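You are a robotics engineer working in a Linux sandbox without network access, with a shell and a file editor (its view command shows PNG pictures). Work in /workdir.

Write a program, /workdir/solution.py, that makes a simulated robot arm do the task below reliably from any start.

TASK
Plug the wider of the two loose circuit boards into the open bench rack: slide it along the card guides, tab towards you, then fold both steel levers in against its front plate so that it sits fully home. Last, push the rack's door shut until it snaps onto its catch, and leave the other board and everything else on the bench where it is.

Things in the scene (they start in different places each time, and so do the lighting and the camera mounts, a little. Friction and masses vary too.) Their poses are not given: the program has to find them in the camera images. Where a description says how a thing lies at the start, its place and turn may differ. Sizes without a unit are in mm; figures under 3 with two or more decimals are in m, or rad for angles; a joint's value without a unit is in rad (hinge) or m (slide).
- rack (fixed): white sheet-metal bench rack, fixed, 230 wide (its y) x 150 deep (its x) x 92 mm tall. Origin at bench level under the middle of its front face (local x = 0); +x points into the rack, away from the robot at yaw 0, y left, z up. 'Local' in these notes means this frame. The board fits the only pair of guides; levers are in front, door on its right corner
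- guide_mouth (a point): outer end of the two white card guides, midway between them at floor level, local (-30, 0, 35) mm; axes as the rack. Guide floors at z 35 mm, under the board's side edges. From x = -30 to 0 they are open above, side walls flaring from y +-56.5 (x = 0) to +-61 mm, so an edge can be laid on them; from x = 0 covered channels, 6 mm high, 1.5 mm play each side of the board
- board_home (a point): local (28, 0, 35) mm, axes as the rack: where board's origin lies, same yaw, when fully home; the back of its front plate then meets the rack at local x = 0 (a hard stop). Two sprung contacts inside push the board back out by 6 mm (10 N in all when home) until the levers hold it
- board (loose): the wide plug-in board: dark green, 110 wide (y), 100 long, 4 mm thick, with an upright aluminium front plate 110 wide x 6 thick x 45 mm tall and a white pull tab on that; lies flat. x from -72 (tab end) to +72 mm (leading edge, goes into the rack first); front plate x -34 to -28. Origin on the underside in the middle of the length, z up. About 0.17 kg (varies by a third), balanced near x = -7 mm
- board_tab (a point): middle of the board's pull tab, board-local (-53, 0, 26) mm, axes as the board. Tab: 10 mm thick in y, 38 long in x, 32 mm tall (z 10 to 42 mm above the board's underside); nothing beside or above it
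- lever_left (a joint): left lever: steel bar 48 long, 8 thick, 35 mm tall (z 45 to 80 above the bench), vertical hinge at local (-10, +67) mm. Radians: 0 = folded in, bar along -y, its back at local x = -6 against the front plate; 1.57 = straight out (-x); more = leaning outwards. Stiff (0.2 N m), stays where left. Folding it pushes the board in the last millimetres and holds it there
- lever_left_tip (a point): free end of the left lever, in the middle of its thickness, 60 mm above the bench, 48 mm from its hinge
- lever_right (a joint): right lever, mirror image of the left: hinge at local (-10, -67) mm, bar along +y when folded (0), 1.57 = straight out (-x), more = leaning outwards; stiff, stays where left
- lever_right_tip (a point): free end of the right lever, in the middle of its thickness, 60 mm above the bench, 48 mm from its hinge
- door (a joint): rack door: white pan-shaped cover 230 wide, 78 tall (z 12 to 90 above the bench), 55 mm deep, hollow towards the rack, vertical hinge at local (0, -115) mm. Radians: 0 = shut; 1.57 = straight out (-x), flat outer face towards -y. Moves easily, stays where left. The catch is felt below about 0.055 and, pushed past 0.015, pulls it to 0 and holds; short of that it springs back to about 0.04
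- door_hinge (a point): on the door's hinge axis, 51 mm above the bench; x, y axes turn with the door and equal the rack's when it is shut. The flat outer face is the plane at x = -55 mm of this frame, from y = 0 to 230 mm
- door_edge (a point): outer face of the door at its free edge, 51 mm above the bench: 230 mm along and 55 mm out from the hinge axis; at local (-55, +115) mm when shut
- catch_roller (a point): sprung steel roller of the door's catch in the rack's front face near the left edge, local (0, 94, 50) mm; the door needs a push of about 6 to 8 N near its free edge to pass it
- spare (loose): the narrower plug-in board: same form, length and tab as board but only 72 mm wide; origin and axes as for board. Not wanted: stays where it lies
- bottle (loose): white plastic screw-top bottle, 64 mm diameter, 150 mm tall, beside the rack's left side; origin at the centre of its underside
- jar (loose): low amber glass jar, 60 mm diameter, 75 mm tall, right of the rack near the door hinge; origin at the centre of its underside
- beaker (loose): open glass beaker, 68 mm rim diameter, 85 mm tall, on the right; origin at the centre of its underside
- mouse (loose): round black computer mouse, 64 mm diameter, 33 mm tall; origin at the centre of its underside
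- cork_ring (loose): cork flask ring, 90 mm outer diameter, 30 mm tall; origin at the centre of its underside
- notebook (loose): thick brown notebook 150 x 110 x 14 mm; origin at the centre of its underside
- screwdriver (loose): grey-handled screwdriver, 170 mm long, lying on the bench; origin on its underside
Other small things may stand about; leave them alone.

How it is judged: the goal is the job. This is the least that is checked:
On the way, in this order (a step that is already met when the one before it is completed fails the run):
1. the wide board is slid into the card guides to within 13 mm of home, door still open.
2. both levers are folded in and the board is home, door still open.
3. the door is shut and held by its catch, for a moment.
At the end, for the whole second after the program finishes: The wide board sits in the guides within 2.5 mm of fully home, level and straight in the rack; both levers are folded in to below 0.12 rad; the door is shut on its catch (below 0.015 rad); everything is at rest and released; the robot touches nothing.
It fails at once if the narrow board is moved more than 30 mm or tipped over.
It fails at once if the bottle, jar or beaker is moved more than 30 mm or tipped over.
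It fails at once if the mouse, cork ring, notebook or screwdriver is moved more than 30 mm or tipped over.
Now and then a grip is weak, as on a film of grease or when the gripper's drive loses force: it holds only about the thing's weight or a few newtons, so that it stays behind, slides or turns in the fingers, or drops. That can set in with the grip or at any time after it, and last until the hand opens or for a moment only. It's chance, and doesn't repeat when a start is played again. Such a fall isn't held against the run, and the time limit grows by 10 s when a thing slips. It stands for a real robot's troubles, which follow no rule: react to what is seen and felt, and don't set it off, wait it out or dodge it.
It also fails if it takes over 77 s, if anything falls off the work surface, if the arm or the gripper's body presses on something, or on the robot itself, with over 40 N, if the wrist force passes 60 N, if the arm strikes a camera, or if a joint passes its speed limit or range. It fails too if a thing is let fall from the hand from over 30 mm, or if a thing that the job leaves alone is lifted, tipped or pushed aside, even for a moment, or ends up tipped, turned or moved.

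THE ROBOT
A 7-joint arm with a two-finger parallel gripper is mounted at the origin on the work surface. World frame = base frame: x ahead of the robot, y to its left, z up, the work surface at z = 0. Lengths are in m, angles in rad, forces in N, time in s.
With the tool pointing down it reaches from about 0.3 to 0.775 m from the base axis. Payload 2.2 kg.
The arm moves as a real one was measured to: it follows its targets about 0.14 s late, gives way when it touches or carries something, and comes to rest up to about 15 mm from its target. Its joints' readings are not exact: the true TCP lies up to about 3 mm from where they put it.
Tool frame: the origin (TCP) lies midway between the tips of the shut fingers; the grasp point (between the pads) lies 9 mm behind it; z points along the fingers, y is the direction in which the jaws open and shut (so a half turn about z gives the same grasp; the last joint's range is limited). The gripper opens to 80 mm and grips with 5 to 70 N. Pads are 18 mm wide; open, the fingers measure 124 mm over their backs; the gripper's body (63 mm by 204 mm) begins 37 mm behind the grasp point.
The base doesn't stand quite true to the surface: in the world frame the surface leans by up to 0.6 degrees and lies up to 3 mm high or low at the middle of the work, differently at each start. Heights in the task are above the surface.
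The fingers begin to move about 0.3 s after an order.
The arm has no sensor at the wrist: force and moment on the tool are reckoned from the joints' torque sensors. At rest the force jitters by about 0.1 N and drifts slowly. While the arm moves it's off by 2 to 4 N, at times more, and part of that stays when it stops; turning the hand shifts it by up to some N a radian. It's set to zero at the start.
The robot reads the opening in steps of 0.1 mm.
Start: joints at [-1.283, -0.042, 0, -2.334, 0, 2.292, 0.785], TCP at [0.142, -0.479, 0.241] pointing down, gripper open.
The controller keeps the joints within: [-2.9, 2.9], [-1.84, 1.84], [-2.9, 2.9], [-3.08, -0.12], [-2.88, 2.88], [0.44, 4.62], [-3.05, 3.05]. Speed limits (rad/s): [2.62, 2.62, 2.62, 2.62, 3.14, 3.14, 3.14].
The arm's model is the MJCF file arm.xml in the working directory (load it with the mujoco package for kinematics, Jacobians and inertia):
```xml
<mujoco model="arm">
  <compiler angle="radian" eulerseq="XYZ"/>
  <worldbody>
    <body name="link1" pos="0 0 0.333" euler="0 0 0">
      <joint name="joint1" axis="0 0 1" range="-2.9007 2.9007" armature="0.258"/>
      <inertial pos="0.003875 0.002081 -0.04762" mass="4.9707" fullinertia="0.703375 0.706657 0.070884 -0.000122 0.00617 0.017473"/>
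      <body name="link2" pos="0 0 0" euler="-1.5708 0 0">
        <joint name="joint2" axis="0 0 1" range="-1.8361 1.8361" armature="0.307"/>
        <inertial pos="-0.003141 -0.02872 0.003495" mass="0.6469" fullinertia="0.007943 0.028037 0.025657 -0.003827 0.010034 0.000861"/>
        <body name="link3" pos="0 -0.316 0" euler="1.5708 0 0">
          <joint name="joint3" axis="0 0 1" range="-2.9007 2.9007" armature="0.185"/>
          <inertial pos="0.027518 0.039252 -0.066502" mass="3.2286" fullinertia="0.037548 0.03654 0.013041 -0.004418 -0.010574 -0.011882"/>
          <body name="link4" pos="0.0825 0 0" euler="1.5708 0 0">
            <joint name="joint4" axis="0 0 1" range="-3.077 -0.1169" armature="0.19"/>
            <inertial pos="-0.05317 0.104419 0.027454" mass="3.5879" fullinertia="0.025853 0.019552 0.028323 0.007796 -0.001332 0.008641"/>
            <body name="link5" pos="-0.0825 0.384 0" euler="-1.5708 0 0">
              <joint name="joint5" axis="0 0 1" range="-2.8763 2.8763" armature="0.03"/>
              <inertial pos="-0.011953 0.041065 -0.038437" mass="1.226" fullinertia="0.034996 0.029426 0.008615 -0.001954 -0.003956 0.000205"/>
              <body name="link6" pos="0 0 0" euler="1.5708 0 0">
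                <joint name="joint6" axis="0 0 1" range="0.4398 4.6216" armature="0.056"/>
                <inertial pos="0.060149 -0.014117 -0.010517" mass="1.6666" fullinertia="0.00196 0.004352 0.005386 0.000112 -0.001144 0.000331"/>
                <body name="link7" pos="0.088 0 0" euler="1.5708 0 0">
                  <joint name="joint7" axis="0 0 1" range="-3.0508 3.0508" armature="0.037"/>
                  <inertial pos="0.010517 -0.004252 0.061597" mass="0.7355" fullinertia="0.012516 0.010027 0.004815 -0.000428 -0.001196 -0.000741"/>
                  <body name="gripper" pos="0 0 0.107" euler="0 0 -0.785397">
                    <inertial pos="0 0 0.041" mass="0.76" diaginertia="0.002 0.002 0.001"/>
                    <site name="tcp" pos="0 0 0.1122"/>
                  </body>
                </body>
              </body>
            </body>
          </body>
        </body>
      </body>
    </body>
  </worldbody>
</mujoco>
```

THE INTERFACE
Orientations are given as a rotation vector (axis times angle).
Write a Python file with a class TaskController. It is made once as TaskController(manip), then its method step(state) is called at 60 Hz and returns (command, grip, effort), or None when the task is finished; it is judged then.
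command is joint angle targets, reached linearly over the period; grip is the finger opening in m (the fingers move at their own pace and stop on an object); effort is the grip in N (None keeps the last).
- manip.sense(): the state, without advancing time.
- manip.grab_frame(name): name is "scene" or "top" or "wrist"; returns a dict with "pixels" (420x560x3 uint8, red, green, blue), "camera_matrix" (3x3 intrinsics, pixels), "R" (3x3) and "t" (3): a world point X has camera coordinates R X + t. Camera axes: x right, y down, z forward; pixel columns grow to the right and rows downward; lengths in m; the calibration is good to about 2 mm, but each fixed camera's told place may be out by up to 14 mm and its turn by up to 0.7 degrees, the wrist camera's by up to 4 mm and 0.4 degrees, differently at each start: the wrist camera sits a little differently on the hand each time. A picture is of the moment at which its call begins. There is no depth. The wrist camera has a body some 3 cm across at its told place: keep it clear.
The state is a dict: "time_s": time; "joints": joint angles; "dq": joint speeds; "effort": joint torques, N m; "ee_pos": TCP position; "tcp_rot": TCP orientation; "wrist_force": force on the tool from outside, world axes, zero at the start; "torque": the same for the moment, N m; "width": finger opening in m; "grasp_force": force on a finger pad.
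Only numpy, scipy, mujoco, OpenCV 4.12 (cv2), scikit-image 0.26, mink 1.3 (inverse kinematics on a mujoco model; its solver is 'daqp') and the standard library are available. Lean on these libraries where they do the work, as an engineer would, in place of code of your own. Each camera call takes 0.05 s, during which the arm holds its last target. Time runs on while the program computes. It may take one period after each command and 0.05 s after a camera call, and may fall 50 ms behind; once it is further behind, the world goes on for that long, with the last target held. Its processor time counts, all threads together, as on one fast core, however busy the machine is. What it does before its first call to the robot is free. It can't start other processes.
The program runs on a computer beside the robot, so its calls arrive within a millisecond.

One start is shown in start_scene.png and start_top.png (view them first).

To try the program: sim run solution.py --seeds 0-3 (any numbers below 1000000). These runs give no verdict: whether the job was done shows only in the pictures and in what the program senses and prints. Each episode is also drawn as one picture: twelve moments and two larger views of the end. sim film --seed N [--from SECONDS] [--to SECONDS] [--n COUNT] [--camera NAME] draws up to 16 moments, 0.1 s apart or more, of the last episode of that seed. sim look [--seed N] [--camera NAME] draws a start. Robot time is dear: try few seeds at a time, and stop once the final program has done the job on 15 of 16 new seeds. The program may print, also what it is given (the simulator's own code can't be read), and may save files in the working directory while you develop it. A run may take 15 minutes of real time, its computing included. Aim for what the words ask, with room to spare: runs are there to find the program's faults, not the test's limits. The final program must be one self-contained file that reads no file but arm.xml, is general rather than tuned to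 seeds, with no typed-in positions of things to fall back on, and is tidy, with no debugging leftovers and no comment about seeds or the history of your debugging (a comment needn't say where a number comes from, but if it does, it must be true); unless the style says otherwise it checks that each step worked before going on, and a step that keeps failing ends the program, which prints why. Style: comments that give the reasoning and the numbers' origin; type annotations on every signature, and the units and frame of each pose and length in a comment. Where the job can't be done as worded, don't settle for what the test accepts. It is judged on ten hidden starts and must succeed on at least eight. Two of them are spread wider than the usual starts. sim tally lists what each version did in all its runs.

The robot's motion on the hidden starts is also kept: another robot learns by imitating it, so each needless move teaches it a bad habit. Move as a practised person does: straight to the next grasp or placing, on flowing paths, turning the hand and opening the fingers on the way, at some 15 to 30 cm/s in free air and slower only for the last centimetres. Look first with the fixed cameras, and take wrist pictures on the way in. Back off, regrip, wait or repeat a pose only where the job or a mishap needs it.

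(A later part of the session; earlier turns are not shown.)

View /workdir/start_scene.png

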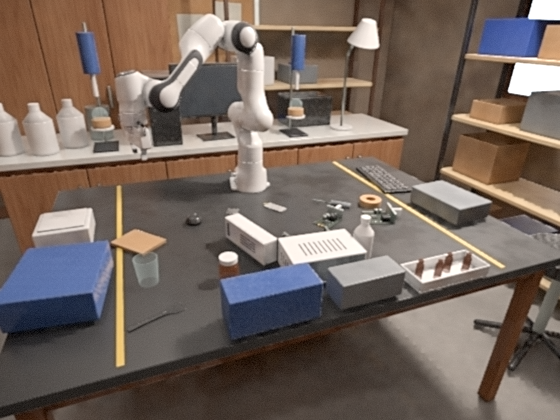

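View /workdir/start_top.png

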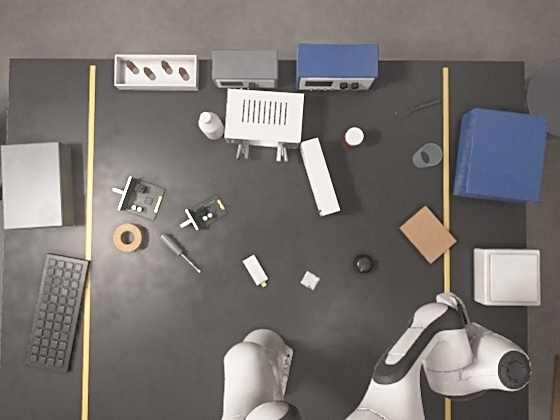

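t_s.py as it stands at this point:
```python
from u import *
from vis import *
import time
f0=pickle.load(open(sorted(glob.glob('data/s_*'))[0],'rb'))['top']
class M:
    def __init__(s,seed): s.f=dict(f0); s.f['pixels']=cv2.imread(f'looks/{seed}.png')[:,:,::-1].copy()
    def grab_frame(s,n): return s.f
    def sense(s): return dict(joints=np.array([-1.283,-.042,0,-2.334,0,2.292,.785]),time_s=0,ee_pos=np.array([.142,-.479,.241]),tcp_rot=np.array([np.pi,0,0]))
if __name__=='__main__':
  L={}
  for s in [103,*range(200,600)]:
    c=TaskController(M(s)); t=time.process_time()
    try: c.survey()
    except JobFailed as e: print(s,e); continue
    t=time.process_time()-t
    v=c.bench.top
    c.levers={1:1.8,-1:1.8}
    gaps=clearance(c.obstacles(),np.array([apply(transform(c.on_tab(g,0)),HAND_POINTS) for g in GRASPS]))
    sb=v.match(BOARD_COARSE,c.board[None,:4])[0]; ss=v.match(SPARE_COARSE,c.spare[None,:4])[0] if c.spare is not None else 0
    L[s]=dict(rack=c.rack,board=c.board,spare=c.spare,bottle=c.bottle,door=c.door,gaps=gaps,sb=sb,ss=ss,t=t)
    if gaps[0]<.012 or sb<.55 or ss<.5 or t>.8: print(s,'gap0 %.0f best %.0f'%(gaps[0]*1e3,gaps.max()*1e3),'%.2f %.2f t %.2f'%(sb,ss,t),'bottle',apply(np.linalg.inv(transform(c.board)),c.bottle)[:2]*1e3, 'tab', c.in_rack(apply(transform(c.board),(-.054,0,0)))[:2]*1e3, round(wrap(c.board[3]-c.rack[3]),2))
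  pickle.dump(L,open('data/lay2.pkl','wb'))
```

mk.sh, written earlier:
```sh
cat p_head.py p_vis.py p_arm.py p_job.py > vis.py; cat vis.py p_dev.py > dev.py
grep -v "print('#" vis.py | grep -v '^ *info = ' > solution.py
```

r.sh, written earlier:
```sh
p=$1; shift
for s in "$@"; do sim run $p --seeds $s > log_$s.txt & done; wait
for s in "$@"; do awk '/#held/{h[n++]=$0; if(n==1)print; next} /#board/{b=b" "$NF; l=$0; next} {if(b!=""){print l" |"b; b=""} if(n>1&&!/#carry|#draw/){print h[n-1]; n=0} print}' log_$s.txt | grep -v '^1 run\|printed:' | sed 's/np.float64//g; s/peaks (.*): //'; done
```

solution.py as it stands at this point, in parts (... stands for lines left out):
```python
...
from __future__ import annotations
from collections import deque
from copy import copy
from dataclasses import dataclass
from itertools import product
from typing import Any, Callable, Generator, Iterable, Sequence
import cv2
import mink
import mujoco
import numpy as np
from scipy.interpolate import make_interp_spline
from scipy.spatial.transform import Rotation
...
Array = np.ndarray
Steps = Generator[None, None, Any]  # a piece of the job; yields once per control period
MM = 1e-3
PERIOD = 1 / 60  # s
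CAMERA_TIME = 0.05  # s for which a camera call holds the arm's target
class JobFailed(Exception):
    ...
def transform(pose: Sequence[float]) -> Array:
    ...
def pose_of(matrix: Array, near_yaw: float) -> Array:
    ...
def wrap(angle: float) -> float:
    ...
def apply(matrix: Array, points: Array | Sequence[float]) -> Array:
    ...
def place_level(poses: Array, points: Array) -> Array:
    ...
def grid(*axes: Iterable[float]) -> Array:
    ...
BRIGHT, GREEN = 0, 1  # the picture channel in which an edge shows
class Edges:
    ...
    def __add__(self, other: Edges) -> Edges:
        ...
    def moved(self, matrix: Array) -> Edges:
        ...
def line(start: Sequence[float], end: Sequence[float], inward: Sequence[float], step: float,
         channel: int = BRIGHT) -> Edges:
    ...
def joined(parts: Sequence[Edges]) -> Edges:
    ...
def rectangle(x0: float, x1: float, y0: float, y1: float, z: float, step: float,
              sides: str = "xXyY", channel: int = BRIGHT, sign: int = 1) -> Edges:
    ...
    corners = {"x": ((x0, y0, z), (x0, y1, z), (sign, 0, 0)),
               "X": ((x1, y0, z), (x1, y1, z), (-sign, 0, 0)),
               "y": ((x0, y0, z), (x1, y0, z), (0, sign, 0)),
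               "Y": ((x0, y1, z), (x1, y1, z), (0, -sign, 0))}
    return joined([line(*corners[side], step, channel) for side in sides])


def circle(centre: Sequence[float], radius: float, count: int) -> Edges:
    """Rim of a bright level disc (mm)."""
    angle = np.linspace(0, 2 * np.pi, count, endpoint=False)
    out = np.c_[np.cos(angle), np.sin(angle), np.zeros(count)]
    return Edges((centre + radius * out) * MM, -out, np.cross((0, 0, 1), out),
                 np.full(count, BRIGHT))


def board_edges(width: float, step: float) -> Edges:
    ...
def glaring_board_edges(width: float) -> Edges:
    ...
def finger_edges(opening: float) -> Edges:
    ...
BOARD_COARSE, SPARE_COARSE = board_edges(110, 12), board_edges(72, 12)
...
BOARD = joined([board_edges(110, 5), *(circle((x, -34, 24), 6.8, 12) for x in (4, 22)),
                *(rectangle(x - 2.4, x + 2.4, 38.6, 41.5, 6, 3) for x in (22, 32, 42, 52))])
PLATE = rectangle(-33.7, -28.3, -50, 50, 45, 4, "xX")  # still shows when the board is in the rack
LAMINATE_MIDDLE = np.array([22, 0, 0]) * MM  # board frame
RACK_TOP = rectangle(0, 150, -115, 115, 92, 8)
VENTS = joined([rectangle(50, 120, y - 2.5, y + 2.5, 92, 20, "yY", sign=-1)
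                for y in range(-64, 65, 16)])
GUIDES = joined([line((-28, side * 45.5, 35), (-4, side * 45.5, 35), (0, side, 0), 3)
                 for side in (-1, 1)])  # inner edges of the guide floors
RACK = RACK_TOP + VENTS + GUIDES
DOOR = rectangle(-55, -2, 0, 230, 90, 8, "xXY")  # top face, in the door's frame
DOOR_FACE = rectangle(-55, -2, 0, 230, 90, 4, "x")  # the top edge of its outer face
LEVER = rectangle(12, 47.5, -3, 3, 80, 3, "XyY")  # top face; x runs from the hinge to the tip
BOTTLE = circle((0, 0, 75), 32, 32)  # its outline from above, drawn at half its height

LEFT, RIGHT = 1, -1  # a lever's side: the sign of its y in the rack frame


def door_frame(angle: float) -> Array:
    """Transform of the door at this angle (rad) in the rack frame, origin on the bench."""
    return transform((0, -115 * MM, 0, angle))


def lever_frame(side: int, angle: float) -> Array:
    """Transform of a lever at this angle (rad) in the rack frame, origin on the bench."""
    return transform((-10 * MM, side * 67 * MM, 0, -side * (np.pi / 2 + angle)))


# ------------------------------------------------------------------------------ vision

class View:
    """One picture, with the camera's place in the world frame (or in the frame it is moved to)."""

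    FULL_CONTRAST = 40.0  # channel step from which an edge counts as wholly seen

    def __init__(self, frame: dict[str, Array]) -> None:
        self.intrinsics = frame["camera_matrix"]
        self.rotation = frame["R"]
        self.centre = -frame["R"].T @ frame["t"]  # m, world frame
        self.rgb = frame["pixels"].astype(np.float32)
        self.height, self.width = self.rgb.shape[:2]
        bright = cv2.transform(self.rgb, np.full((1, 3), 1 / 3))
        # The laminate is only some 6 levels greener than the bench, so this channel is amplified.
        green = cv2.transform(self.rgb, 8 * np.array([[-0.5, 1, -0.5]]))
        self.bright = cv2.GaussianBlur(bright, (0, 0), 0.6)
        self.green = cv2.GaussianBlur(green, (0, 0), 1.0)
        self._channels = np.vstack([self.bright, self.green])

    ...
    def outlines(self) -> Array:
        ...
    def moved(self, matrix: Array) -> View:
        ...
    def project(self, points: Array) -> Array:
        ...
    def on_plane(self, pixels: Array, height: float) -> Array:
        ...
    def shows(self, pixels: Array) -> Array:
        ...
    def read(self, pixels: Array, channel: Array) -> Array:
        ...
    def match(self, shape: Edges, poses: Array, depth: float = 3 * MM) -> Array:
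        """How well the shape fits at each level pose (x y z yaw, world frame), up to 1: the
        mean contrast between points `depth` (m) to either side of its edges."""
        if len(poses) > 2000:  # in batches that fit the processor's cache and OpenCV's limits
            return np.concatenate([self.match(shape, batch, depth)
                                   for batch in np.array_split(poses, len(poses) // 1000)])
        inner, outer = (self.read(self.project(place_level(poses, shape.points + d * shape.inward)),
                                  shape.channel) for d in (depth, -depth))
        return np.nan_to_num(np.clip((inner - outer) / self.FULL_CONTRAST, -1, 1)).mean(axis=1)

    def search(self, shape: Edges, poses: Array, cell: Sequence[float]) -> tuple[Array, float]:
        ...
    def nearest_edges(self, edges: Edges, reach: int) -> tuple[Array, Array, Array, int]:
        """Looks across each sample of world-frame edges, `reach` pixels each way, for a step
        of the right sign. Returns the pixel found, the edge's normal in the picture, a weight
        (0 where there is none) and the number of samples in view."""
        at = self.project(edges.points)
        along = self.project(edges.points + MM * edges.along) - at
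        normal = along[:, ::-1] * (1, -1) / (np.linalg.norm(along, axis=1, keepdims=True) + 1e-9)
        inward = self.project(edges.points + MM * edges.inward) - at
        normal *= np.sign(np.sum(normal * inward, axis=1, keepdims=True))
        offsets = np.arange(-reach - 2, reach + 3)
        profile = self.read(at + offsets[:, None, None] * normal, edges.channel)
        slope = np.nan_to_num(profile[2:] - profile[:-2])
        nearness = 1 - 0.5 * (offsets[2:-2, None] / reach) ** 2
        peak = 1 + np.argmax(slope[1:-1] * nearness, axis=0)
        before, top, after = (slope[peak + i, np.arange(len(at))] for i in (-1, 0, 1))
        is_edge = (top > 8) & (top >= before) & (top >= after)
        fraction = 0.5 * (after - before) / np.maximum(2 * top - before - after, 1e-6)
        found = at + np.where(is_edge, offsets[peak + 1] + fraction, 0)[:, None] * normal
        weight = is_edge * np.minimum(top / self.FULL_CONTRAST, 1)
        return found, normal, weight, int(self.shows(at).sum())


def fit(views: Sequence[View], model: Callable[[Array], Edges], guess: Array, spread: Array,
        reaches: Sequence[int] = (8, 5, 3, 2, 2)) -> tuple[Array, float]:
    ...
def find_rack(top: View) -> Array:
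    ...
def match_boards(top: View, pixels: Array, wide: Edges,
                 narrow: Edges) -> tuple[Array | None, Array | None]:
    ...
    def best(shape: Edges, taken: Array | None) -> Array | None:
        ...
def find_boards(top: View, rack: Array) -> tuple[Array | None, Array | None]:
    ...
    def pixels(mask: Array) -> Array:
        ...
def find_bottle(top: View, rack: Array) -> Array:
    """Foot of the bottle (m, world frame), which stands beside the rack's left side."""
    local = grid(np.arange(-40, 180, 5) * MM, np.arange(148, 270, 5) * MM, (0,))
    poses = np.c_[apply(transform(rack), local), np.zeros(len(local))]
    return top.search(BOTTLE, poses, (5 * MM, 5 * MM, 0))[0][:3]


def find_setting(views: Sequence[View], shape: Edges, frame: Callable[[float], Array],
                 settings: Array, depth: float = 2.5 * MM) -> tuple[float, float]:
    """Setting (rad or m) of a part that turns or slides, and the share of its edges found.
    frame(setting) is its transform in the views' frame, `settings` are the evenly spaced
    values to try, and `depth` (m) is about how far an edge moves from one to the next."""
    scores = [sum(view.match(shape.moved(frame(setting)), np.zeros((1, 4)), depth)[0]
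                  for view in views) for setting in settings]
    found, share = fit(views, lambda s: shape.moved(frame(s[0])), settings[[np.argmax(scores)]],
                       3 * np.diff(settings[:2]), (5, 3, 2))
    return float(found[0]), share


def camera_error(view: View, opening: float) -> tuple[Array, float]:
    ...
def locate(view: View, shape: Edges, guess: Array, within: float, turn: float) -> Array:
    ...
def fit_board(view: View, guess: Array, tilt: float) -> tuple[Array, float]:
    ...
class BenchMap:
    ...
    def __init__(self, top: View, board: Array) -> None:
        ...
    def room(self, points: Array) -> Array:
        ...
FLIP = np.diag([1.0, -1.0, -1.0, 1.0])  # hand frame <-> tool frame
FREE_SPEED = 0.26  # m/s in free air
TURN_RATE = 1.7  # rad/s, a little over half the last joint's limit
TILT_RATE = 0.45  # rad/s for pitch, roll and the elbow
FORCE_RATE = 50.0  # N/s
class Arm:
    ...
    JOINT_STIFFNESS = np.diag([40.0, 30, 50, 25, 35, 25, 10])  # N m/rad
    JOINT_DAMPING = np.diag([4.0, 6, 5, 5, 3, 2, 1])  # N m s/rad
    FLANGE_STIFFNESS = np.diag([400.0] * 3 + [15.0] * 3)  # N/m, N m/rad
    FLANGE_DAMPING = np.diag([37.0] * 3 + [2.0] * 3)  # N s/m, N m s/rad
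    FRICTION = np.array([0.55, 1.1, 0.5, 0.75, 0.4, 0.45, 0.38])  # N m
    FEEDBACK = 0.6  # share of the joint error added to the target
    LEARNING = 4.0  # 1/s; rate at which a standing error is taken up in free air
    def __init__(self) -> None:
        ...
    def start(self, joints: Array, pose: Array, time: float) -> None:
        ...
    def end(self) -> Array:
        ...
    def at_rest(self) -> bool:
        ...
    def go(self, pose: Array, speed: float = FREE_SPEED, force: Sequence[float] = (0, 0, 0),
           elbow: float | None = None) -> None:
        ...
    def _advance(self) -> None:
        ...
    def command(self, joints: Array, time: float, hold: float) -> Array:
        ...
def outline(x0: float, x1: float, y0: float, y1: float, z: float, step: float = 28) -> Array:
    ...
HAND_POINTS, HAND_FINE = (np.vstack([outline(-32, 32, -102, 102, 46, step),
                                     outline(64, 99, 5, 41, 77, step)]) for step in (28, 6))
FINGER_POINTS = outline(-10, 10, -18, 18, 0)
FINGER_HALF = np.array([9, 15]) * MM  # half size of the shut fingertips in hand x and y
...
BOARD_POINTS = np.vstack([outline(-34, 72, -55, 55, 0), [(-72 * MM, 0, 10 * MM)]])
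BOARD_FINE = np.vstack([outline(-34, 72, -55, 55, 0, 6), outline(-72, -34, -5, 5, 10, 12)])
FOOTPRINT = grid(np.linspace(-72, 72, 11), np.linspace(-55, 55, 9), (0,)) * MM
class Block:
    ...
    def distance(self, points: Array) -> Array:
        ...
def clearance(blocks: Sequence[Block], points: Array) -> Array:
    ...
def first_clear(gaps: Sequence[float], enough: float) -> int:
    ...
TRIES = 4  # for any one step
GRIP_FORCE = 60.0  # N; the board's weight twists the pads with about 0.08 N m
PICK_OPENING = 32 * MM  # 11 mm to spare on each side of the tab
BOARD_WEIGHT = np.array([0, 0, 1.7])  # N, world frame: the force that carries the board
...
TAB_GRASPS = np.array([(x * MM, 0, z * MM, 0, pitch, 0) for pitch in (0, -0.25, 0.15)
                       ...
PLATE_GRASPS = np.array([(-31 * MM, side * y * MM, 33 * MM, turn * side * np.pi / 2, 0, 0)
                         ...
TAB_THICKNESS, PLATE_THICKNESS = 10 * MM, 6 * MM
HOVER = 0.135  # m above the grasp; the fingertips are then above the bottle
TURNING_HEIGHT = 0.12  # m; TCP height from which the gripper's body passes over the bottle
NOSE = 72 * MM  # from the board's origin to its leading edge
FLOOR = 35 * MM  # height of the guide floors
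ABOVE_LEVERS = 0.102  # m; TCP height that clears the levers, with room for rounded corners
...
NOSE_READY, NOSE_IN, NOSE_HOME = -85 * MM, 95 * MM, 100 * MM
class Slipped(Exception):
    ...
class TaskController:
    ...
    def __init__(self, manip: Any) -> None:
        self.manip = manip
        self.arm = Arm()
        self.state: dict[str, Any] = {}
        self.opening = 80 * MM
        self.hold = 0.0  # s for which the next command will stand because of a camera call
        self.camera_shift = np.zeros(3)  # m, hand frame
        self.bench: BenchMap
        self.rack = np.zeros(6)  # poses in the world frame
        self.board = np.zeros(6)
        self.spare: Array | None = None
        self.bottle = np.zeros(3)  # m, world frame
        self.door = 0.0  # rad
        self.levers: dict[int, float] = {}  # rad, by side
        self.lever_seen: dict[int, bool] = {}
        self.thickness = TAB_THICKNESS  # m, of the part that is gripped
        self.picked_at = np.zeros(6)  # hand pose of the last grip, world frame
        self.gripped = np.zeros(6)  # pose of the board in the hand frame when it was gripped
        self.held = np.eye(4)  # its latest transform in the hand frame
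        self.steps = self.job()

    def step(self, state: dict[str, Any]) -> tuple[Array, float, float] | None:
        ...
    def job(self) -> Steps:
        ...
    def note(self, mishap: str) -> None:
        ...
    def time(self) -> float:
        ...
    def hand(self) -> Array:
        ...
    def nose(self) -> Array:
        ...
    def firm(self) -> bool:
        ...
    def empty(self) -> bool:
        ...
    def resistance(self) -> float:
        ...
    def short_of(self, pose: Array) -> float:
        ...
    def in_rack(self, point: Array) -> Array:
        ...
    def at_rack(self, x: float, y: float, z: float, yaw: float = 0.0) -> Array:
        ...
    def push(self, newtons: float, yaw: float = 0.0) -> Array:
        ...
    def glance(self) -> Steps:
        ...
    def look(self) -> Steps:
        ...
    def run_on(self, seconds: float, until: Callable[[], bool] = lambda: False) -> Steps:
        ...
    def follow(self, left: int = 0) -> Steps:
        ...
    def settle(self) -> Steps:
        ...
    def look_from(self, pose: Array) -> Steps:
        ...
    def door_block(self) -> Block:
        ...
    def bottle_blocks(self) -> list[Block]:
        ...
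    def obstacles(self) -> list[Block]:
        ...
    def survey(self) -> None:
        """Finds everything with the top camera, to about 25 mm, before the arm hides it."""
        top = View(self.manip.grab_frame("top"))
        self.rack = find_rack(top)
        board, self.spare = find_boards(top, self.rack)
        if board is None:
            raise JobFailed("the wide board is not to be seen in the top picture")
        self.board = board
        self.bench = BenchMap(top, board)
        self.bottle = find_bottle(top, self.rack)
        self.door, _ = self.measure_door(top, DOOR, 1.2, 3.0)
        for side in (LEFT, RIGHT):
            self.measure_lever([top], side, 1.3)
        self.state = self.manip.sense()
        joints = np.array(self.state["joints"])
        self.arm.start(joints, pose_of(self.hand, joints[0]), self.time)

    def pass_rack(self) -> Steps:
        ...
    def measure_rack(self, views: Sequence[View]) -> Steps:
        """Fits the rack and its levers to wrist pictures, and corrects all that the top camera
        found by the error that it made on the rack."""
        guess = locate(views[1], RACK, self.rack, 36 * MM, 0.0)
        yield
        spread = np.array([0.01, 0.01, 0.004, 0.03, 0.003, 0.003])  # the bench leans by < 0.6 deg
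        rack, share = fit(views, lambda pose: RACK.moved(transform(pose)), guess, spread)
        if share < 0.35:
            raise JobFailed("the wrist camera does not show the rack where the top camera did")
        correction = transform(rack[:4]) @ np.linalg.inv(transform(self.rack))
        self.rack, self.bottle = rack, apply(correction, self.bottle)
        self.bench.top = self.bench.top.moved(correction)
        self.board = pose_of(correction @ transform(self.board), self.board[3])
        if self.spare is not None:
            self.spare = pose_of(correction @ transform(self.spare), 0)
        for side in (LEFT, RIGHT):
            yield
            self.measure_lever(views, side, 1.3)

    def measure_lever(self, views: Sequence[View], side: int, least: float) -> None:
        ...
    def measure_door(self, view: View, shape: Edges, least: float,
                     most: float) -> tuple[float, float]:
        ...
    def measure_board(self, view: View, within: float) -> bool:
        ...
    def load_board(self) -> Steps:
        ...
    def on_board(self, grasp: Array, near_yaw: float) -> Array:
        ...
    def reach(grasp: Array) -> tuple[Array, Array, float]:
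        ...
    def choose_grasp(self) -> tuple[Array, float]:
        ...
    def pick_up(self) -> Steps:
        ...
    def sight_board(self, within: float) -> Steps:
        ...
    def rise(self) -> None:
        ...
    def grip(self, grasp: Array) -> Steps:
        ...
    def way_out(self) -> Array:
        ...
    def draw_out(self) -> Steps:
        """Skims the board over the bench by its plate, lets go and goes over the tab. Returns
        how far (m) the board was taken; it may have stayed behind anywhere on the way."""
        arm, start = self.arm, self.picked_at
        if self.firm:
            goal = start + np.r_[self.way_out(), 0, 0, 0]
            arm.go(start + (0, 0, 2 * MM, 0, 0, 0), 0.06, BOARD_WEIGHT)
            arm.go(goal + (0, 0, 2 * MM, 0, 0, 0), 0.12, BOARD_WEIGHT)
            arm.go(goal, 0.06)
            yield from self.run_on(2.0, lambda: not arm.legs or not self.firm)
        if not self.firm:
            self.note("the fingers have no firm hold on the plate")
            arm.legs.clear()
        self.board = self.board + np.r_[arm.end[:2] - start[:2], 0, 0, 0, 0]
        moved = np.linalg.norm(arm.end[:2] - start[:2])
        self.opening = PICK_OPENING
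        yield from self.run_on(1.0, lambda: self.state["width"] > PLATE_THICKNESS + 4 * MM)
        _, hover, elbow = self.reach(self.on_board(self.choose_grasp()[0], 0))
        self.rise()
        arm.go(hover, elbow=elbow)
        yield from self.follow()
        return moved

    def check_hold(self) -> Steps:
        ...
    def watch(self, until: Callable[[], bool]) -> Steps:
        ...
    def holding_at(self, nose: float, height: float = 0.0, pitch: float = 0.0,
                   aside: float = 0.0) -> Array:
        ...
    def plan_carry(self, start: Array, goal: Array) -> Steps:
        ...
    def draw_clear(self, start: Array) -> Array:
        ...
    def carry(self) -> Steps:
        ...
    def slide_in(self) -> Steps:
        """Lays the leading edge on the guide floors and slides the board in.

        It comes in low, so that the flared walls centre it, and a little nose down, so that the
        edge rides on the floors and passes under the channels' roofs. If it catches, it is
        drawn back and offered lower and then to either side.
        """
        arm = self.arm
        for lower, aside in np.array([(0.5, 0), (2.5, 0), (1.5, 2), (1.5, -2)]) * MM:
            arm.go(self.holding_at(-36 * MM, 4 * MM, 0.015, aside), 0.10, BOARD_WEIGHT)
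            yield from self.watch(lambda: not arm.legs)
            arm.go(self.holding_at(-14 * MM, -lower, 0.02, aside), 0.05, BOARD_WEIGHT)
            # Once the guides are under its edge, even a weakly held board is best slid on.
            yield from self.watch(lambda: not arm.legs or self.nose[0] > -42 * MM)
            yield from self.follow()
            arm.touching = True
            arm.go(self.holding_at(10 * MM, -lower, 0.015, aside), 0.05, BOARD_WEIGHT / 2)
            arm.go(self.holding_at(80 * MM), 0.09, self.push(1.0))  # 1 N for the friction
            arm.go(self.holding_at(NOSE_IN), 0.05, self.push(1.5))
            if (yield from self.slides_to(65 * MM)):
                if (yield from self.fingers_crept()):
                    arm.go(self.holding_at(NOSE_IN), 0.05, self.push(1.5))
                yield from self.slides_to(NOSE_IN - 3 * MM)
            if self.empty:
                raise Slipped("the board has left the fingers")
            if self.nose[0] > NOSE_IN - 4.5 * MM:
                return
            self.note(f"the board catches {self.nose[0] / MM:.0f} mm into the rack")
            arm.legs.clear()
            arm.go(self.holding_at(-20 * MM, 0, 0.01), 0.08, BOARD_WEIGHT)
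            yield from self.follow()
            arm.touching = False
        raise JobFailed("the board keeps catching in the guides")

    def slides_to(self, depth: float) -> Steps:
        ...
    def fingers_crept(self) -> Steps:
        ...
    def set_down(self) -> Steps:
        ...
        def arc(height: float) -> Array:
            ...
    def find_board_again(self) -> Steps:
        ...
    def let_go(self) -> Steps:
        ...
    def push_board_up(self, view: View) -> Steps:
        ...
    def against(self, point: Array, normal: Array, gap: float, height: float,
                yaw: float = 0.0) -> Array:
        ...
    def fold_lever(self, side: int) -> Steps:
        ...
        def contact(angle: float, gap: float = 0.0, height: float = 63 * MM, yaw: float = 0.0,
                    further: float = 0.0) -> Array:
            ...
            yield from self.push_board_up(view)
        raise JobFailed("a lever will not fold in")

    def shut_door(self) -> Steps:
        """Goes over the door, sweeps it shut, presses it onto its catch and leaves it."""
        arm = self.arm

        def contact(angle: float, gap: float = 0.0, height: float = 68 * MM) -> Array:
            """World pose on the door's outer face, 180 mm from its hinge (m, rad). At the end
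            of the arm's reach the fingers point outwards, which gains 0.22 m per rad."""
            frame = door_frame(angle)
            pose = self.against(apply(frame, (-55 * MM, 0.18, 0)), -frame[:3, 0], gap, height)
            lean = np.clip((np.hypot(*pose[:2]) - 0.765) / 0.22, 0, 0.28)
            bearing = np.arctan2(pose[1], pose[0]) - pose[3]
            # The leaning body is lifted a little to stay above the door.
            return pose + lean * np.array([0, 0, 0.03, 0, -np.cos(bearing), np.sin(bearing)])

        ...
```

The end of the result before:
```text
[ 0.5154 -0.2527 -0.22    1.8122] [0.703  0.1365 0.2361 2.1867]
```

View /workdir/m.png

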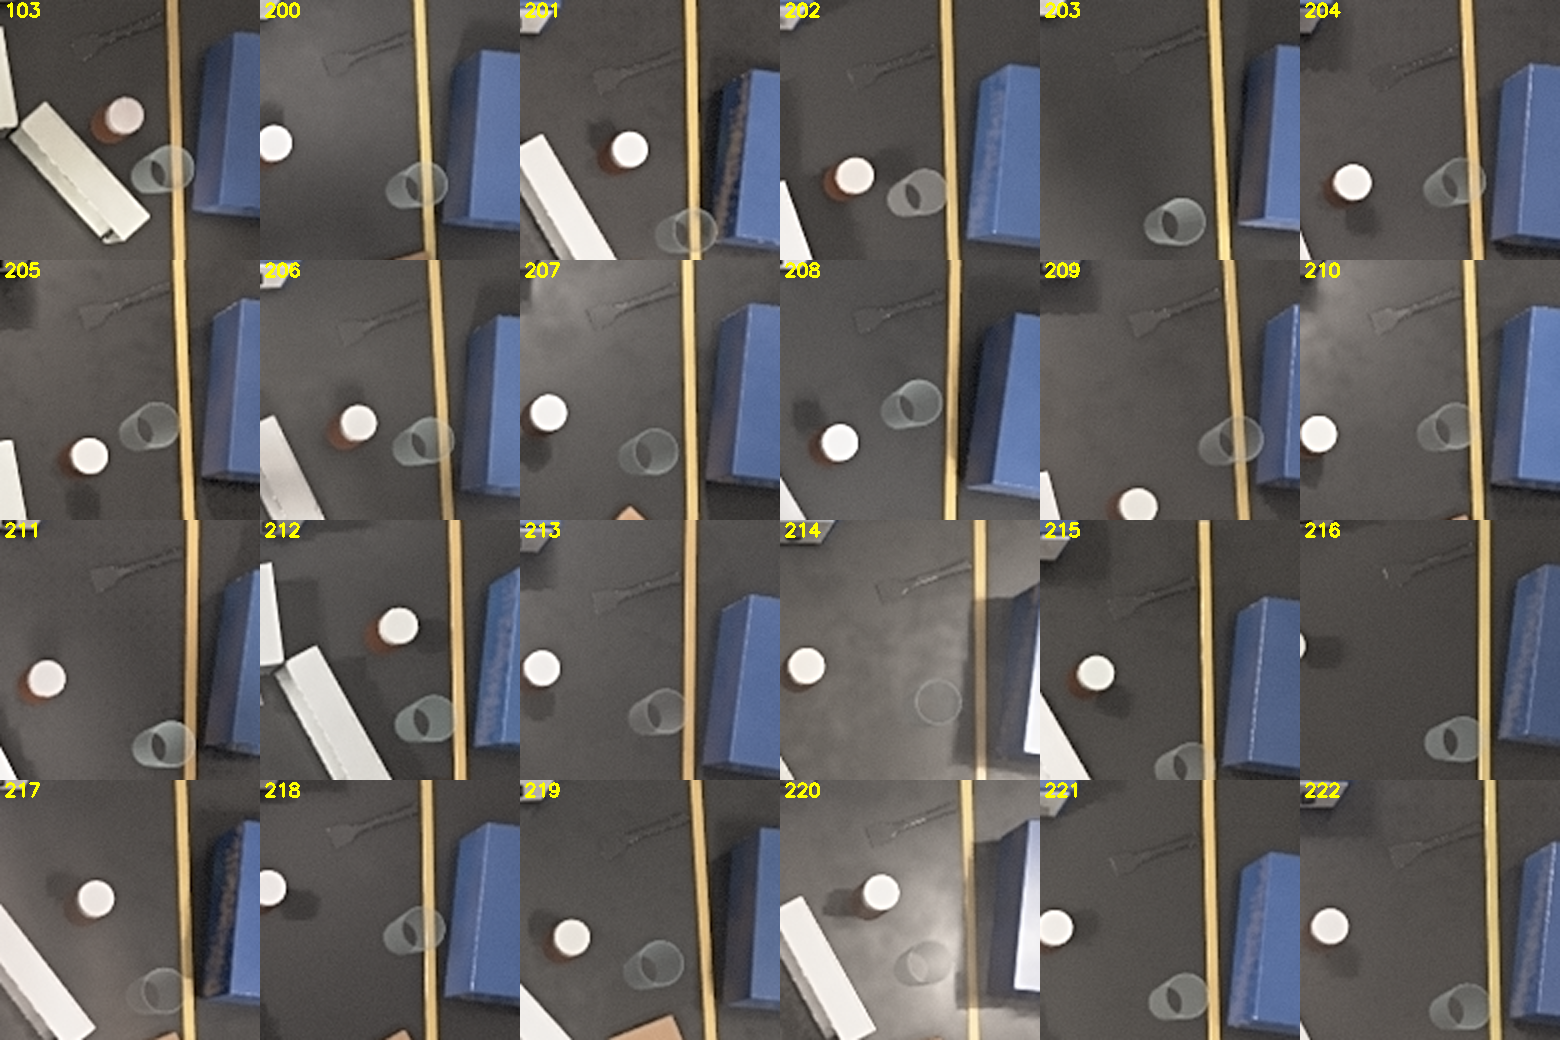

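```bash
cd /workdir && cat > t_o.py <<'E'
from t_s import *
L=pickle.load(open('data/lay2.pkl','rb'))
def ring(r,z,n=28):
    a=circle((0,0,z),r+3,n); b=circle((0,0,z),r-3,n); b.inward=-b.inward; return a+b
RIM=ring(33.5,85); LID=circle((0,0,75),27.5,28)
out={}
for s,l in L.items():
    v=View(M(s).f); T=transform(l['rack'])@door_frame(l['door'])
    v.FULL_CONTRAST=8.
    P=grid(np.arange(.35,.75,.004),np.arange(-.65,-.42,.004),(0,),(0,))
    b,sb=v.search(RIM,P,(.004,.004,0))
    far=P[np.linalg.norm(P[:,:2]-b[:2],axis=1)>.03]; s2=v.match(RIM,far).max()
    loc=grid(np.arange(-.20,-.08,.004),np.arange(-.06,.3,.004),(0,)); Q=np.c_[apply(T,loc),np.zeros(len(loc))]
    Q2=Q[np.linalg.norm(Q[:,:2]-b[:2],axis=1)>.03]; s3=v.match(RIM,Q2).max()
    v.FULL_CONTRAST=40.
    loc=grid(np.arange(-.30,-.08,.005),np.arange(-.15,.3,.005),(0,)); Q=np.c_[apply(T,loc),np.zeros(len(loc))]
    j,sj=v.search(LID,Q,(.005,.005,0))
    out[s]=(sb,s2,s3,sj,*b[:2],*apply(np.linalg.inv(T),b[:3])[:2],*apply(np.linalg.inv(T),j[:3])[:2])
A=np.array(list(out.values())); print(np.percentile(A,[0,1,5,50,95,99,100],axis=0))
for s,a in out.items():
    if a[0]<.45 or (a[6]>-.17 and a[7]>0) or (a[8]>-.15 and a[9]>.1): print(s,np.round(a,3))
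E
python t_o.py
```

```text
[[ 0.3006  0.224   0.1661  0.9654  0.358  -0.598  -0.5087 -0.0777 -0.2135  0.0053]
 [ 0.3212  0.2348  0.1758  1.      0.4916 -0.594  -0.4528 -0.015  -0.2052  0.0128]
 [ 0.4384  0.2453  0.193   1.      0.514  -0.5804 -0.4056  0.0594 -0.1969  0.0231]
 [ 0.6726  0.2877  0.2482  1.      0.5727 -0.5396 -0.2899  0.1848 -0.1786  0.061 ]
 [ 0.9433  0.3507  0.3317  1.      0.6365 -0.4922 -0.1708  0.3147 -0.1544  0.0983]
 [ 0.9934  0.3884  0.3959  1.      0.6615 -0.4716 -0.1337  0.3664 -0.1477  0.1088]
 [ 1.      0.4463  0.4557  1.      0.7124 -0.4266 -0.0272  0.4604 -0.1387  0.1198]]
103 [ 0.663  0.319  0.279  1.     0.613 -0.55  -0.128  0.211 -0.144  0.105]
202 [ 0.449  0.294  0.247  1.     0.578 -0.507 -0.254  0.087 -0.17   0.033]
212 [ 0.521  0.374  0.224  1.     0.568 -0.552 -0.158  0.191 -0.194  0.043]
220 [ 0.312  0.303  0.286  1.     0.583 -0.492 -0.154  0.181 -0.175  0.058]
223 [ 0.44   0.314  0.205  1.     0.58  -0.518 -0.276  0.134 -0.186  0.023]
228 [ 0.396  0.306  0.271  1.     0.593 -0.522 -0.233  0.191 -0.183  0.06 ]
230 [ 0.425  0.332  0.398  1.     0.513 -0.498 -0.335  0.204 -0.181  0.049]
233 [ 0.432  0.349  0.331  1.     0.571 -0.528 -0.172  0.251 -0.181  0.064]
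246 [ 0.736  0.293  0.252  1.     0.519 -0.532 -0.167  0.196 -0.176  0.098]
251 [ 0.321  0.292  0.207  1.     0.607 -0.485 -0.267  0.191 -0.17   0.081]
258 [ 0.44   0.309  0.244  1.     0.593 -0.556 -0.509  0.122 -0.197  0.038]
292 [ 0.853  0.28   0.326  0.982  0.572 -0.478 -0.151  0.241 -0.179  0.09 ]
307 [ 0.325  0.274  0.327  1.     0.448 -0.566 -0.19   0.366 -0.17   0.064]
311 [ 0.301  0.263  0.334  1.     0.712 -0.553 -0.424  0.167 -0.184  0.042]
314 [ 0.656  0.321  0.308  1.     0.549 -0.492 -0.165  0.185 -0.175  0.048]
318 [ 0.374  0.32   0.248  1.     0.572 -0.576 -0.401  0.211 -0.157  0.087]
323 [ 0.372  0.307  0.253  1.     0.632 -0.563 -0.432  0.147 -0.197  0.009]
332 [ 0.407  0.299  0.261  1.     0.544 -0.499 -0.174  0.226 -0.175  0.093]
337 [ 0.69   0.244  0.234  1.     0.537 -0.503 -0.161  0.243 -0.17   0.087]
339 [ 0.426  0.263  0.261  1.     0.551 -0.551 -0.423  0.337 -0.162  0.072]
342 [ 0.601  0.267  0.268  1.     0.536 -0.493 -0.165  0.178 -0.186  0.064]
343 [ 1.     0.275  0.288  1.     0.496 -0.505 -0.135  0.187 -0.195  0.073]
353 [ 0.544  0.28   0.275  1.     0.624 -0.547 -0.231  0.161 -0.144  0.103]
367 [ 0.442  0.298  0.205  1.     0.601 -0.504 -0.395  0.25  -0.179  0.065]
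371 [ 0.402  0.261  0.26   1.     0.512 -0.538 -0.414  0.3   -0.148  0.102]
391 [ 0.758  0.31   0.334  1.     0.49  -0.515 -0.144  0.278 -0.162  0.107]
401 [ 0.472  0.353  0.253  1.     0.544 -0.559 -0.131  0.296 -0.182  0.091]
431 [ 0.41   0.295  0.214  1.     0.532 -0.522 -0.297  0.26  -0.179  0.068]
462 [ 0.94   0.377  0.231  1.     0.546 -0.528 -0.14   0.298 -0.194  0.077]
465 [ 0.954  0.27   0.298  1.     0.591 -0.472 -0.147  0.161 -0.181  0.064]
471 [ 0.843  0.262  0.249  1.     0.539 -0.509 -0.156  0.216 -0.166  0.084]
494 [ 0.389  0.38   0.201  1.     0.586 -0.567 -0.265  0.272 -0.171  0.074]
495 [ 0.437  0.335  0.246  1.     0.659 -0.548 -0.295  0.191 -0.154  0.103]
497 [ 0.326  0.29   0.362  1.     0.556 -0.515 -0.278  0.163 -0.165  0.089]
507 [ 0.321  0.278  0.249  1.     0.358 -0.453 -0.027  0.263 -0.184  0.073]
535 [ 0.432  0.271  0.277  1.     0.539 -0.558 -0.183  0.225 -0.159  0.073]
540 [ 0.639  0.326  0.316  1.     0.582 -0.545 -0.154  0.184 -0.171  0.083]
546 [ 0.43   0.32   0.396  1.     0.513 -0.578 -0.397  0.312 -0.167  0.039]
560 [ 0.438  0.312  0.312  1.     0.507 -0.553 -0.173  0.148 -0.191  0.058]
565 [ 0.318  0.296  0.294  1.     0.593 -0.525 -0.259  0.089 -0.189  0.057]
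575 [ 0.676  0.323  0.236  1.     0.499 -0.527 -0.126  0.311 -0.151  0.099]
578 [ 0.932  0.315  0.312  1.     0.545 -0.503 -0.149  0.111 -0.191  0.033]
596 [ 0.674  0.29   0.227  1.     0.516 -0.5   -0.143  0.208 -0.151  0.094]
```

```bash
cd /workdir && python - <<'E'
from t_s import *
v=View(M(103).f); print(v.centre)
b=v.on_plane(np.array([[457,191.5]]),0)[0]; print('blue base',b)
for z in (.06,.08,.1,.12,.14): print(z,v.on_plane(np.array([[471,193.]]),z)[0])
im=cv2.imread('looks/103.png'); cv2.imwrite('m.png',np.vstack([cv2.resize(im[40:110,100:400],None,fx=4,fy=4,interpolation=cv2.INTER_CUBIC),cv2.resize(im[90:220,260:560],None,fx=4,fy=4,interpolation=cv2.INTER_CUBIC)]))
print(v.on_plane(np.array([[230,86.],[330,86],[150,88],[65,150]]),0))
L=pickle.load(open('data/lay2.pkl','rb')); T=np.array([apply(transform(l['board']),(-.054,0,0)) for l in L.values()]); print(T.min(0),T.max(0),np.linalg.norm(T,axis=1).max())
E
```

View /workdir/m.png

```text
[ 0.3859 -0.025   1.2354]
blue base [ 0.5564 -0.6291  0.    ]
0.06 [ 0.544  -0.6439  0.06  ]
0.08 [ 0.5413 -0.6334  0.08  ]
0.1 [ 0.5386 -0.6228  0.1   ]
0.12 [ 0.536  -0.6123  0.12  ]
0.14 [ 0.5333 -0.6018  0.14  ]
[[ 0.898   0.1247  0.    ]
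 [ 0.9047 -0.2086  0.    ]
 [ 0.8858  0.3889  0.    ]
 [ 0.6728  0.6568  0.    ]]
[ 0.3251 -0.0174  0.    ] [0.6971 0.5293 0.    ] 0.7441978792438159
```

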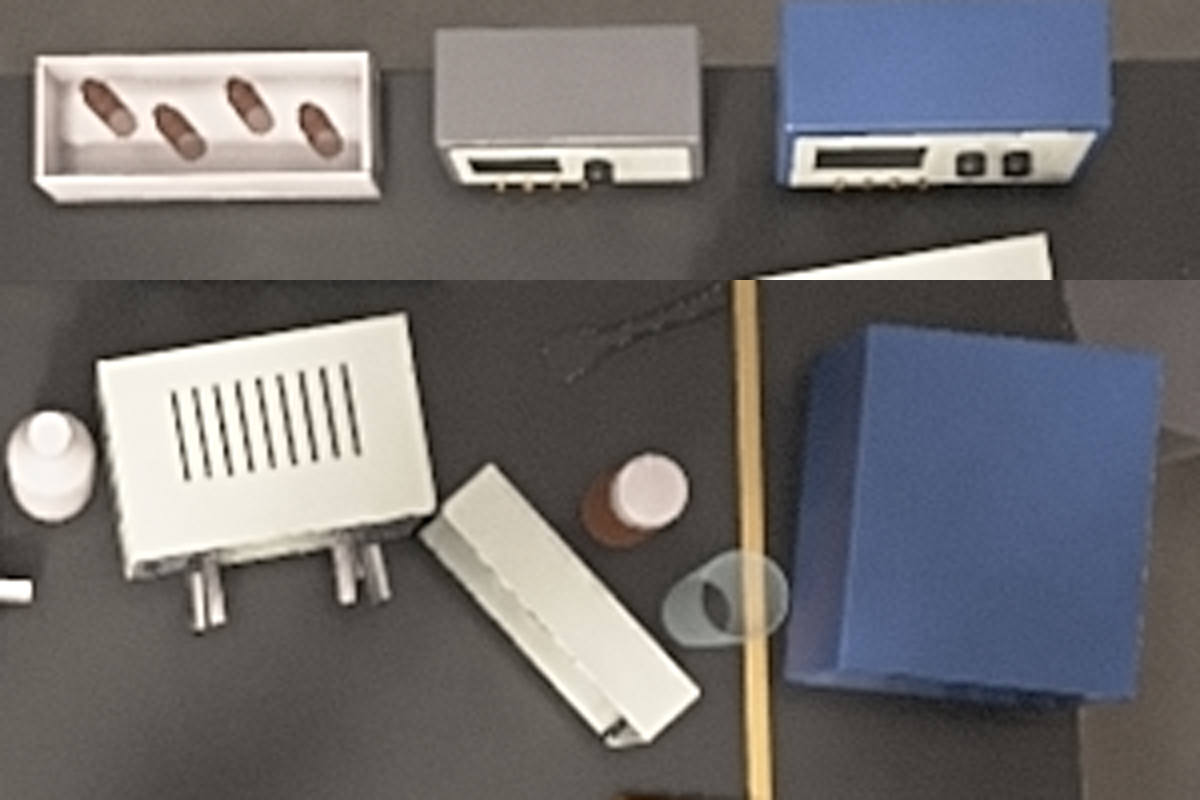

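```bash
cd /workdir && python - <<'E'
s=open('p_vis.py').read()
def rep(a,b,n=1):
    global s
    assert s.count(a)==n,(a,s.count(a))
    s=s.replace(a,b)
rep('''def circle(centre: Sequence[float], radius: float, count: int) -> Edges:
    """Rim of a bright level disc (mm)."""''','''def circle(centre: Sequence[float], radius: float, count: int, sign: int = 1) -> Edges:
    """Rim of a bright level disc (mm); sign is -1 for a dark one."""''')
rep("Edges((centre + radius * out) * MM, -out,","Edges((centre + radius * out) * MM, -sign * out,")
rep('''drawn at half its height
''','''drawn at half its height
JAR = circle((0, 0, 75), 27.5, 28)  # its white lid
BEAKER = circle((0, 0, 85), 36.5, 28) + circle((0, 0, 85), 30.5, 28, -1)  # its thin bright rim
''')
rep('''    FULL_CONTRAST = 40.0  # channel step from which an edge counts as wholly seen

''','')
rep('''        self.intrinsics = frame["camera_matrix"]
''','''        self.full_contrast = 40.0  # channel step from which an edge counts as wholly seen
        self.intrinsics = frame["camera_matrix"]
''')
s=s.replace("self.FULL_CONTRAST","self.full_contrast")
rep('''def find_setting(''','''def find_glassware(top: View, door: Array) -> list[Array]:
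    """Feet (m, world frame) of the jar and of the beaker, if they stand within some 0.1 m
    behind the open door; `door` is its world transform."""
    local = grid(np.arange(-190, -80, 4) * MM, np.arange(0, 310, 4) * MM, (0,))
    poses = np.c_[apply(door, local), np.zeros(len(local))]
    faint = copy(top)
    faint.full_contrast = 8.0  # glass hardly shows; the beaker then scores about 0.65, tape 0.3
    found = [(view.search(shape, poses, (4 * MM, 4 * MM, 0)), enough)
             for view, shape, enough in ((top, JAR, 0.8), (faint, BEAKER, 0.35))]
    return [pose[:3] for (pose, score), enough in found if score > enough]


def find_setting(''')
open('p_vis.py','w').write(s)
s=open('p_job.py').read()
rep('''        self.door = 0.0  # rad
''','''        self.glassware: list[Array] = []  # m, world frame
        self.door = 0.0  # rad
''')
rep('''        for side in (LEFT, RIGHT):
            self.measure_lever([top], side, 1.3)
''','''        self.glassware = find_glassware(top, self.door_block().frame)
        for side in (LEFT, RIGHT):
            self.measure_lever([top], side, 1.3)
''')
rep('''        self.bench.top = self.bench.top.moved(correction)
''','''        self.glassware = [apply(correction, foot) for foot in self.glassware]
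        self.bench.top = self.bench.top.moved(correction)
''')
a=s.index("        def contact(angle: float, gap: float = 0.0, height: float = 68 * MM)"); b=s.index("            yield from self.follow()\n            arm.touching = True\n            # The catch takes")
s=s[:a]+'''        def contact(angle: float, gap: float = 0.0, height: float = 68 * MM,
                    along: float = 0.18) -> Array:
            """World pose on the door's outer face, `along` from its hinge (m, rad). The hand
            turns with the door as far as the last joint allows, and so takes least room behind
            it. At the end of the arm's reach the fingers point outwards: 0.22 m more per rad."""
            frame = door_frame(angle)
            point = apply(frame, (-55 * MM, along, 0))
            x, y, _ = apply(transform(self.rack), point)
            azimuth = np.arctan2(y, x)
            yaw = min(angle, np.pi / 4 + azimuth + 2.7 - self.rack[3])
            pose = self.against(point, -frame[:3, 0], gap, height, yaw)
            lean = np.clip((np.hypot(*pose[:2]) - 0.765) / 0.22, 0, 0.28)
            bearing = azimuth - pose[3]
            # The leaning body is lifted a little to stay above the door.
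            return pose + lean * np.array([0, 0, 0.03, 0, -np.cos(bearing), np.sin(bearing)])

        def landing() -> float:
            """How far from the hinge (m) the fingers can come down clear of the glassware; the
            jar is given the size of the beaker, which is the bigger."""
            blocks = [Block(transform(foot), (0, 0), (0, 0), 85, 34) for foot in self.glassware]
            if not blocks:
                return 0.18
            options = np.array([0.18, 0.15, 0.21, 0.12, 0.09])
            poses = np.array([contact(self.door, 12 * MM, along=along) for along in options])
            gaps = clearance(blocks, place_level(poses, FINGER_POINTS))
            print('#landing', len(blocks), gaps)
            return options[first_clear(gaps, 15 * MM)]

        for attempt in range(TRIES):
            first = landing()
            here, outside = arm.end[:6], contact(self.door, 12 * MM, 0.115, first)
            # It gains height first, to pass above the door.
            arm.go(here + (outside - here) * (0.2, 0.2, 1, 0.2, 0, 0))
            arm.go(outside)
            arm.go(contact(self.door, 12 * MM, along=first), 0.16)
            arm.go(contact(self.door, along=first), 0.1)
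            for angle in np.arange(self.door, 0.1, -0.07):  # slow at both ends, so it never coasts
                along = np.interp(self.door - angle, (0.2, 1.2), (first, 0.18))
                speed = min(0.22, 0.12 + 0.5 * (self.door - angle), 0.04 + 0.36 * angle)  # m/s
                arm.go(contact(angle, along=along), speed * along / 0.18)
'''+s[b:]
open('p_job.py','w').write(s)
E
sh mk.sh; awk 'length>100' solution.py; cat > t_q.py <<'E'
from t_s import *
import io,contextlib
B=[];T=[];S=[]
for s in [103,*range(200,600)]:
    c=TaskController(M(s)); t=time.process_time()
    with contextlib.redirect_stdout(io.StringIO()): c.survey(); g,gap=c.choose_grasp()
    T.append(time.process_time()-t); B.append(c.in_rack(c.bottle))
    if c.spare is None or gap<.008: print(s,c.spare,gap)
    c.arm.go(c.at_rack(-.026,-.035,.102)); f=io.StringIO()
    with contextlib.redirect_stdout(f): next(c.shut_door())
    x=f.getvalue()
    if x and float(x.split('[')[1].split()[0])<.02: print(s,x,end='')
print(np.min(B,0),np.max(B,0),np.percentile(T,[50,90,99,100]))
E
python t_q.py
```

```text
103 #landing 2 [0.0099 0.026  0.0087 0.0209 0.021 ]
297 [ 0.6364  0.3899  0.     -1.4661  0.      0.    ] 0.0
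343 #landing 2 [0.015  0.0186 0.0152 0.0355 0.0592]
502 #landing 2 [0.0037 0.     0.0324 0.     0.    ]
[ 0.0373  0.1586 -0.    ] [0.0973 0.1778 0.    ] [0.3466 0.531  0.8297 0.9255]
```

```bash
cd /workdir && sed 's/- 0.765) \/ 0.22/- 0.62) \/ 0.22/' vis.py > f_lean.py; (sh r.sh f_lean.py 596 > o_a &  sh r.sh vis.py 103 343 502 > o_b; wait); cat o_a o_b | grep -v '#cam\|#lever s\|#held\|#board\|#draw\|#rack'; sim tally | tail -3
```

```text
seed 596: ran (25.28 s, 0.9 s of it while the program computed)
  {'wrist_N': 25.14, 'joint_speed': 0.66}
    #grasp 0.050300223088761205 [-0.054  0.     0.021  0.     0.     0.   ] 0.050300223088761205
    #grasp 0.05092842697352594 [-0.054  0.     0.021  0.     0.     0.   ] 0.05092842697352594
    #carry (0.065, array([0. , 0.1, 0. ]), (0.029528990415821427), (0.0), (3.8442689914205235))
     -8.17178450e-03 -3.94116055e-04] 0.77 0.00969 60
    #crept 0.1 0.71
    #in [ 0.0202876  -0.00093879  0.0339634   0.00563256 -0.00153859 -0.00573425] 1.353611323729769
    #lever end 1.7 15.9
    #lever end 1.3 15.1
    #landing 2 [0.02306826 0.03334105 0.02281539 0.03276104 0.03133024]
    #door 0.4 0.000 0.49
    Done at 23.9 s: board home, levers folded, door on its catch.
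seed 596 drawn, picture: /workdir/pics/film_44_596.png
seed 103: ran (27.52 s, 0.68 s of it while the program computed)
  {'wrist_N': 22.35, 'joint_speed': 0.64}
    #grasp 0.0 [-0.031       0.044       0.033      -1.57079633  0.          0.        ] 0.02892892952531846
      5.63030257e-04 -2.44152408e-04] 0.94 [-0.00055606 -0.02591894 -0.00116942 -0.00363687  0.00056303 -0.00024415]
    #grasp 0.0 [-0.031       0.026       0.033      -1.57079633  0.          0.        ] 0.017021865531506745
    #way [0.02296101 0.05543277 0.        ] 0.0
    #grasp 0.025607718017668143 [-0.054  0.     0.021  0.     0.     0.   ] 0.025607718017668143
    #grasp 0.023193968254848464 [-0.054  0.     0.021  0.     0.     0.   ] 0.023193968254848464
      8.59605580e-04 -1.11350914e-02] 0.63 0.00969 60
    #carry (0.065, array([-0.2,  0.1,  0. ]), (0.022259925716742315), (0.0), (3.55875565575823))
      4.35644267e-03 -9.11598440e-03] 0.63 0.00969 60
      5.97404215e-03 -7.84705386e-03] 0.60 0.00969 60
      4.36195326e-03 -6.81541031e-03] 0.62 0.00969 60
      1.21463206e-02 -1.38127084e-03] 0.56 0.00969 60
      7.94006612e-03 -3.87363967e-03] 0.68 0.00969 60
      6.72285984e-03 -5.84347013e-03] 0.74 0.00969 60
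      8.43038746e-05 -7.14402036e-03] 0.67 0.00969 60
    #crept 0.2 0.67
    #in [ 0.0201089  -0.00031413  0.03430545  0.00257954 -0.00026378 -0.00430997] 1.2535880875196934
    #lever end 0.4 13.7
    #lever end -0.5 14.4
    #landing 2 [0.00317339 0.01173408 0.00314571 0.01121065 0.0108234 ]
    #door -1.0 -0.003 0.94
    Done at 26.2 s: board home, levers folded, door on its catch.
seed 103 drawn, picture: /workdir/pics/film_43_103.png
seed 343: ran (24.23 s, 0.25 s of it while the program computed)
  {'wrist_N': 23.77, 'joint_speed': 0.64}
    #grasp 0.022000000000000016 [-0.054  0.     0.021  0.     0.     0.   ] 0.022000000000000016
      3.83667941e-04  1.13123134e-03] 0.95 [ 0.02021165 -0.00671442 -0.00046595  0.00019091  0.00038366  0.00113123]
    #grasp 0.0224821430444362 [-0.054  0.     0.021  0.     0.     0.   ] 0.0224821430444362
    #carry (0.065, array([ 0. , -0.1,  0.5]), (0.025068668097025466), (0.0), (3.5427696748610042))
     -1.17669361e-02 -8.69930568e-03] 0.66 0.00969 60
     -9.46092192e-03 -7.39361859e-03] 0.68 0.00969 60
     -4.93188903e-03 -6.81886398e-03] 0.63 0.00969 60
     -1.80689319e-03 -2.82021167e-03] 0.63 0.00969 60
     -2.25643062e-03 -6.68247661e-03] 0.69 0.00969 60
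     -2.10268752e-03 -6.98163636e-03] 0.62 0.00969 60
     -2.32187106e-03 -6.12443394e-03] 0.63 0.00969 60
    #crept -0.0 0.35
    #in [ 0.02057959 -0.00030384  0.03360669  0.0018189  -0.00200396  0.00531469] -1.174535197346029
    #lever end 0.7 14.6
    #lever end 0.1 14.6
    #landing 2 [0.0117484  0.01220995 0.01395626 0.02558024 0.0482451 ]
    #door -0.7 -0.006 0.67
    Done at 22.9 s: board home, levers folded, door on its catch.
seed 343 drawn, picture: /workdir/pics/film_46_343.png
seed 502: ran (25.3 s, 0.22 s of it while the program computed)
  {'wrist_N': 26.75, 'joint_speed': 0.71}
    #grasp 0.12606467841083135 [-0.054  0.     0.021  0.     0.     0.   ] 0.12606467841083135
      5.61570405e-04  5.98510567e-05] 0.91 [-9.03043159e-03 -7.77497033e-03 -1.74096057e-03 -5.59904922e-03
      5.61566814e-04  5.98464280e-05]
    #grasp 0.12878684799313242 [-0.054  0.     0.021  0.     0.     0.   ] 0.12878684799313242
    #carry (0.115, array([-0.1, -0.1,  0. ]), (0.019277460468052267), (0.38095238095238093), (6.674714142460839))
     -6.82842719e-03 -8.10052306e-03] 0.62 0.00969 60
     -6.16130488e-03 -3.43158737e-03] 0.61 0.00969 60
     -4.14286493e-03 -4.45751204e-03] 0.60 0.00969 60
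    #crept 0.1 0.94
    #in [ 2.05162079e-02  8.76107492e-04  3.42755998e-02  5.29862160e-03
      1.02819529e-06 -2.69051208e-03] 0.8069524759693703
    #lever end 0.9 14.9
    #lever end 0.0 14.1
    #landing 1 [0.07388807 0.05294612 0.09836331 0.03865959 0.03495119]
    #door -0.3 0.001 1.00
    Done at 23.9 s: board home, levers folded, door on its catch.
seed 502 drawn, picture: /workdir/pics/film_45_502.png
version 26, vis.py: 3 runs, on seeds 103,343,502; peak wrist force 27 N, highest fall 0 mm, largest shift of a thing to be left alone 0 mm
version 27, f_lean.py: 1 runs, on seeds 596; peak wrist force 25 N, highest fall 0 mm, largest shift of a thing to be left alone 0 mm
The program as it stands hasn't run.
```

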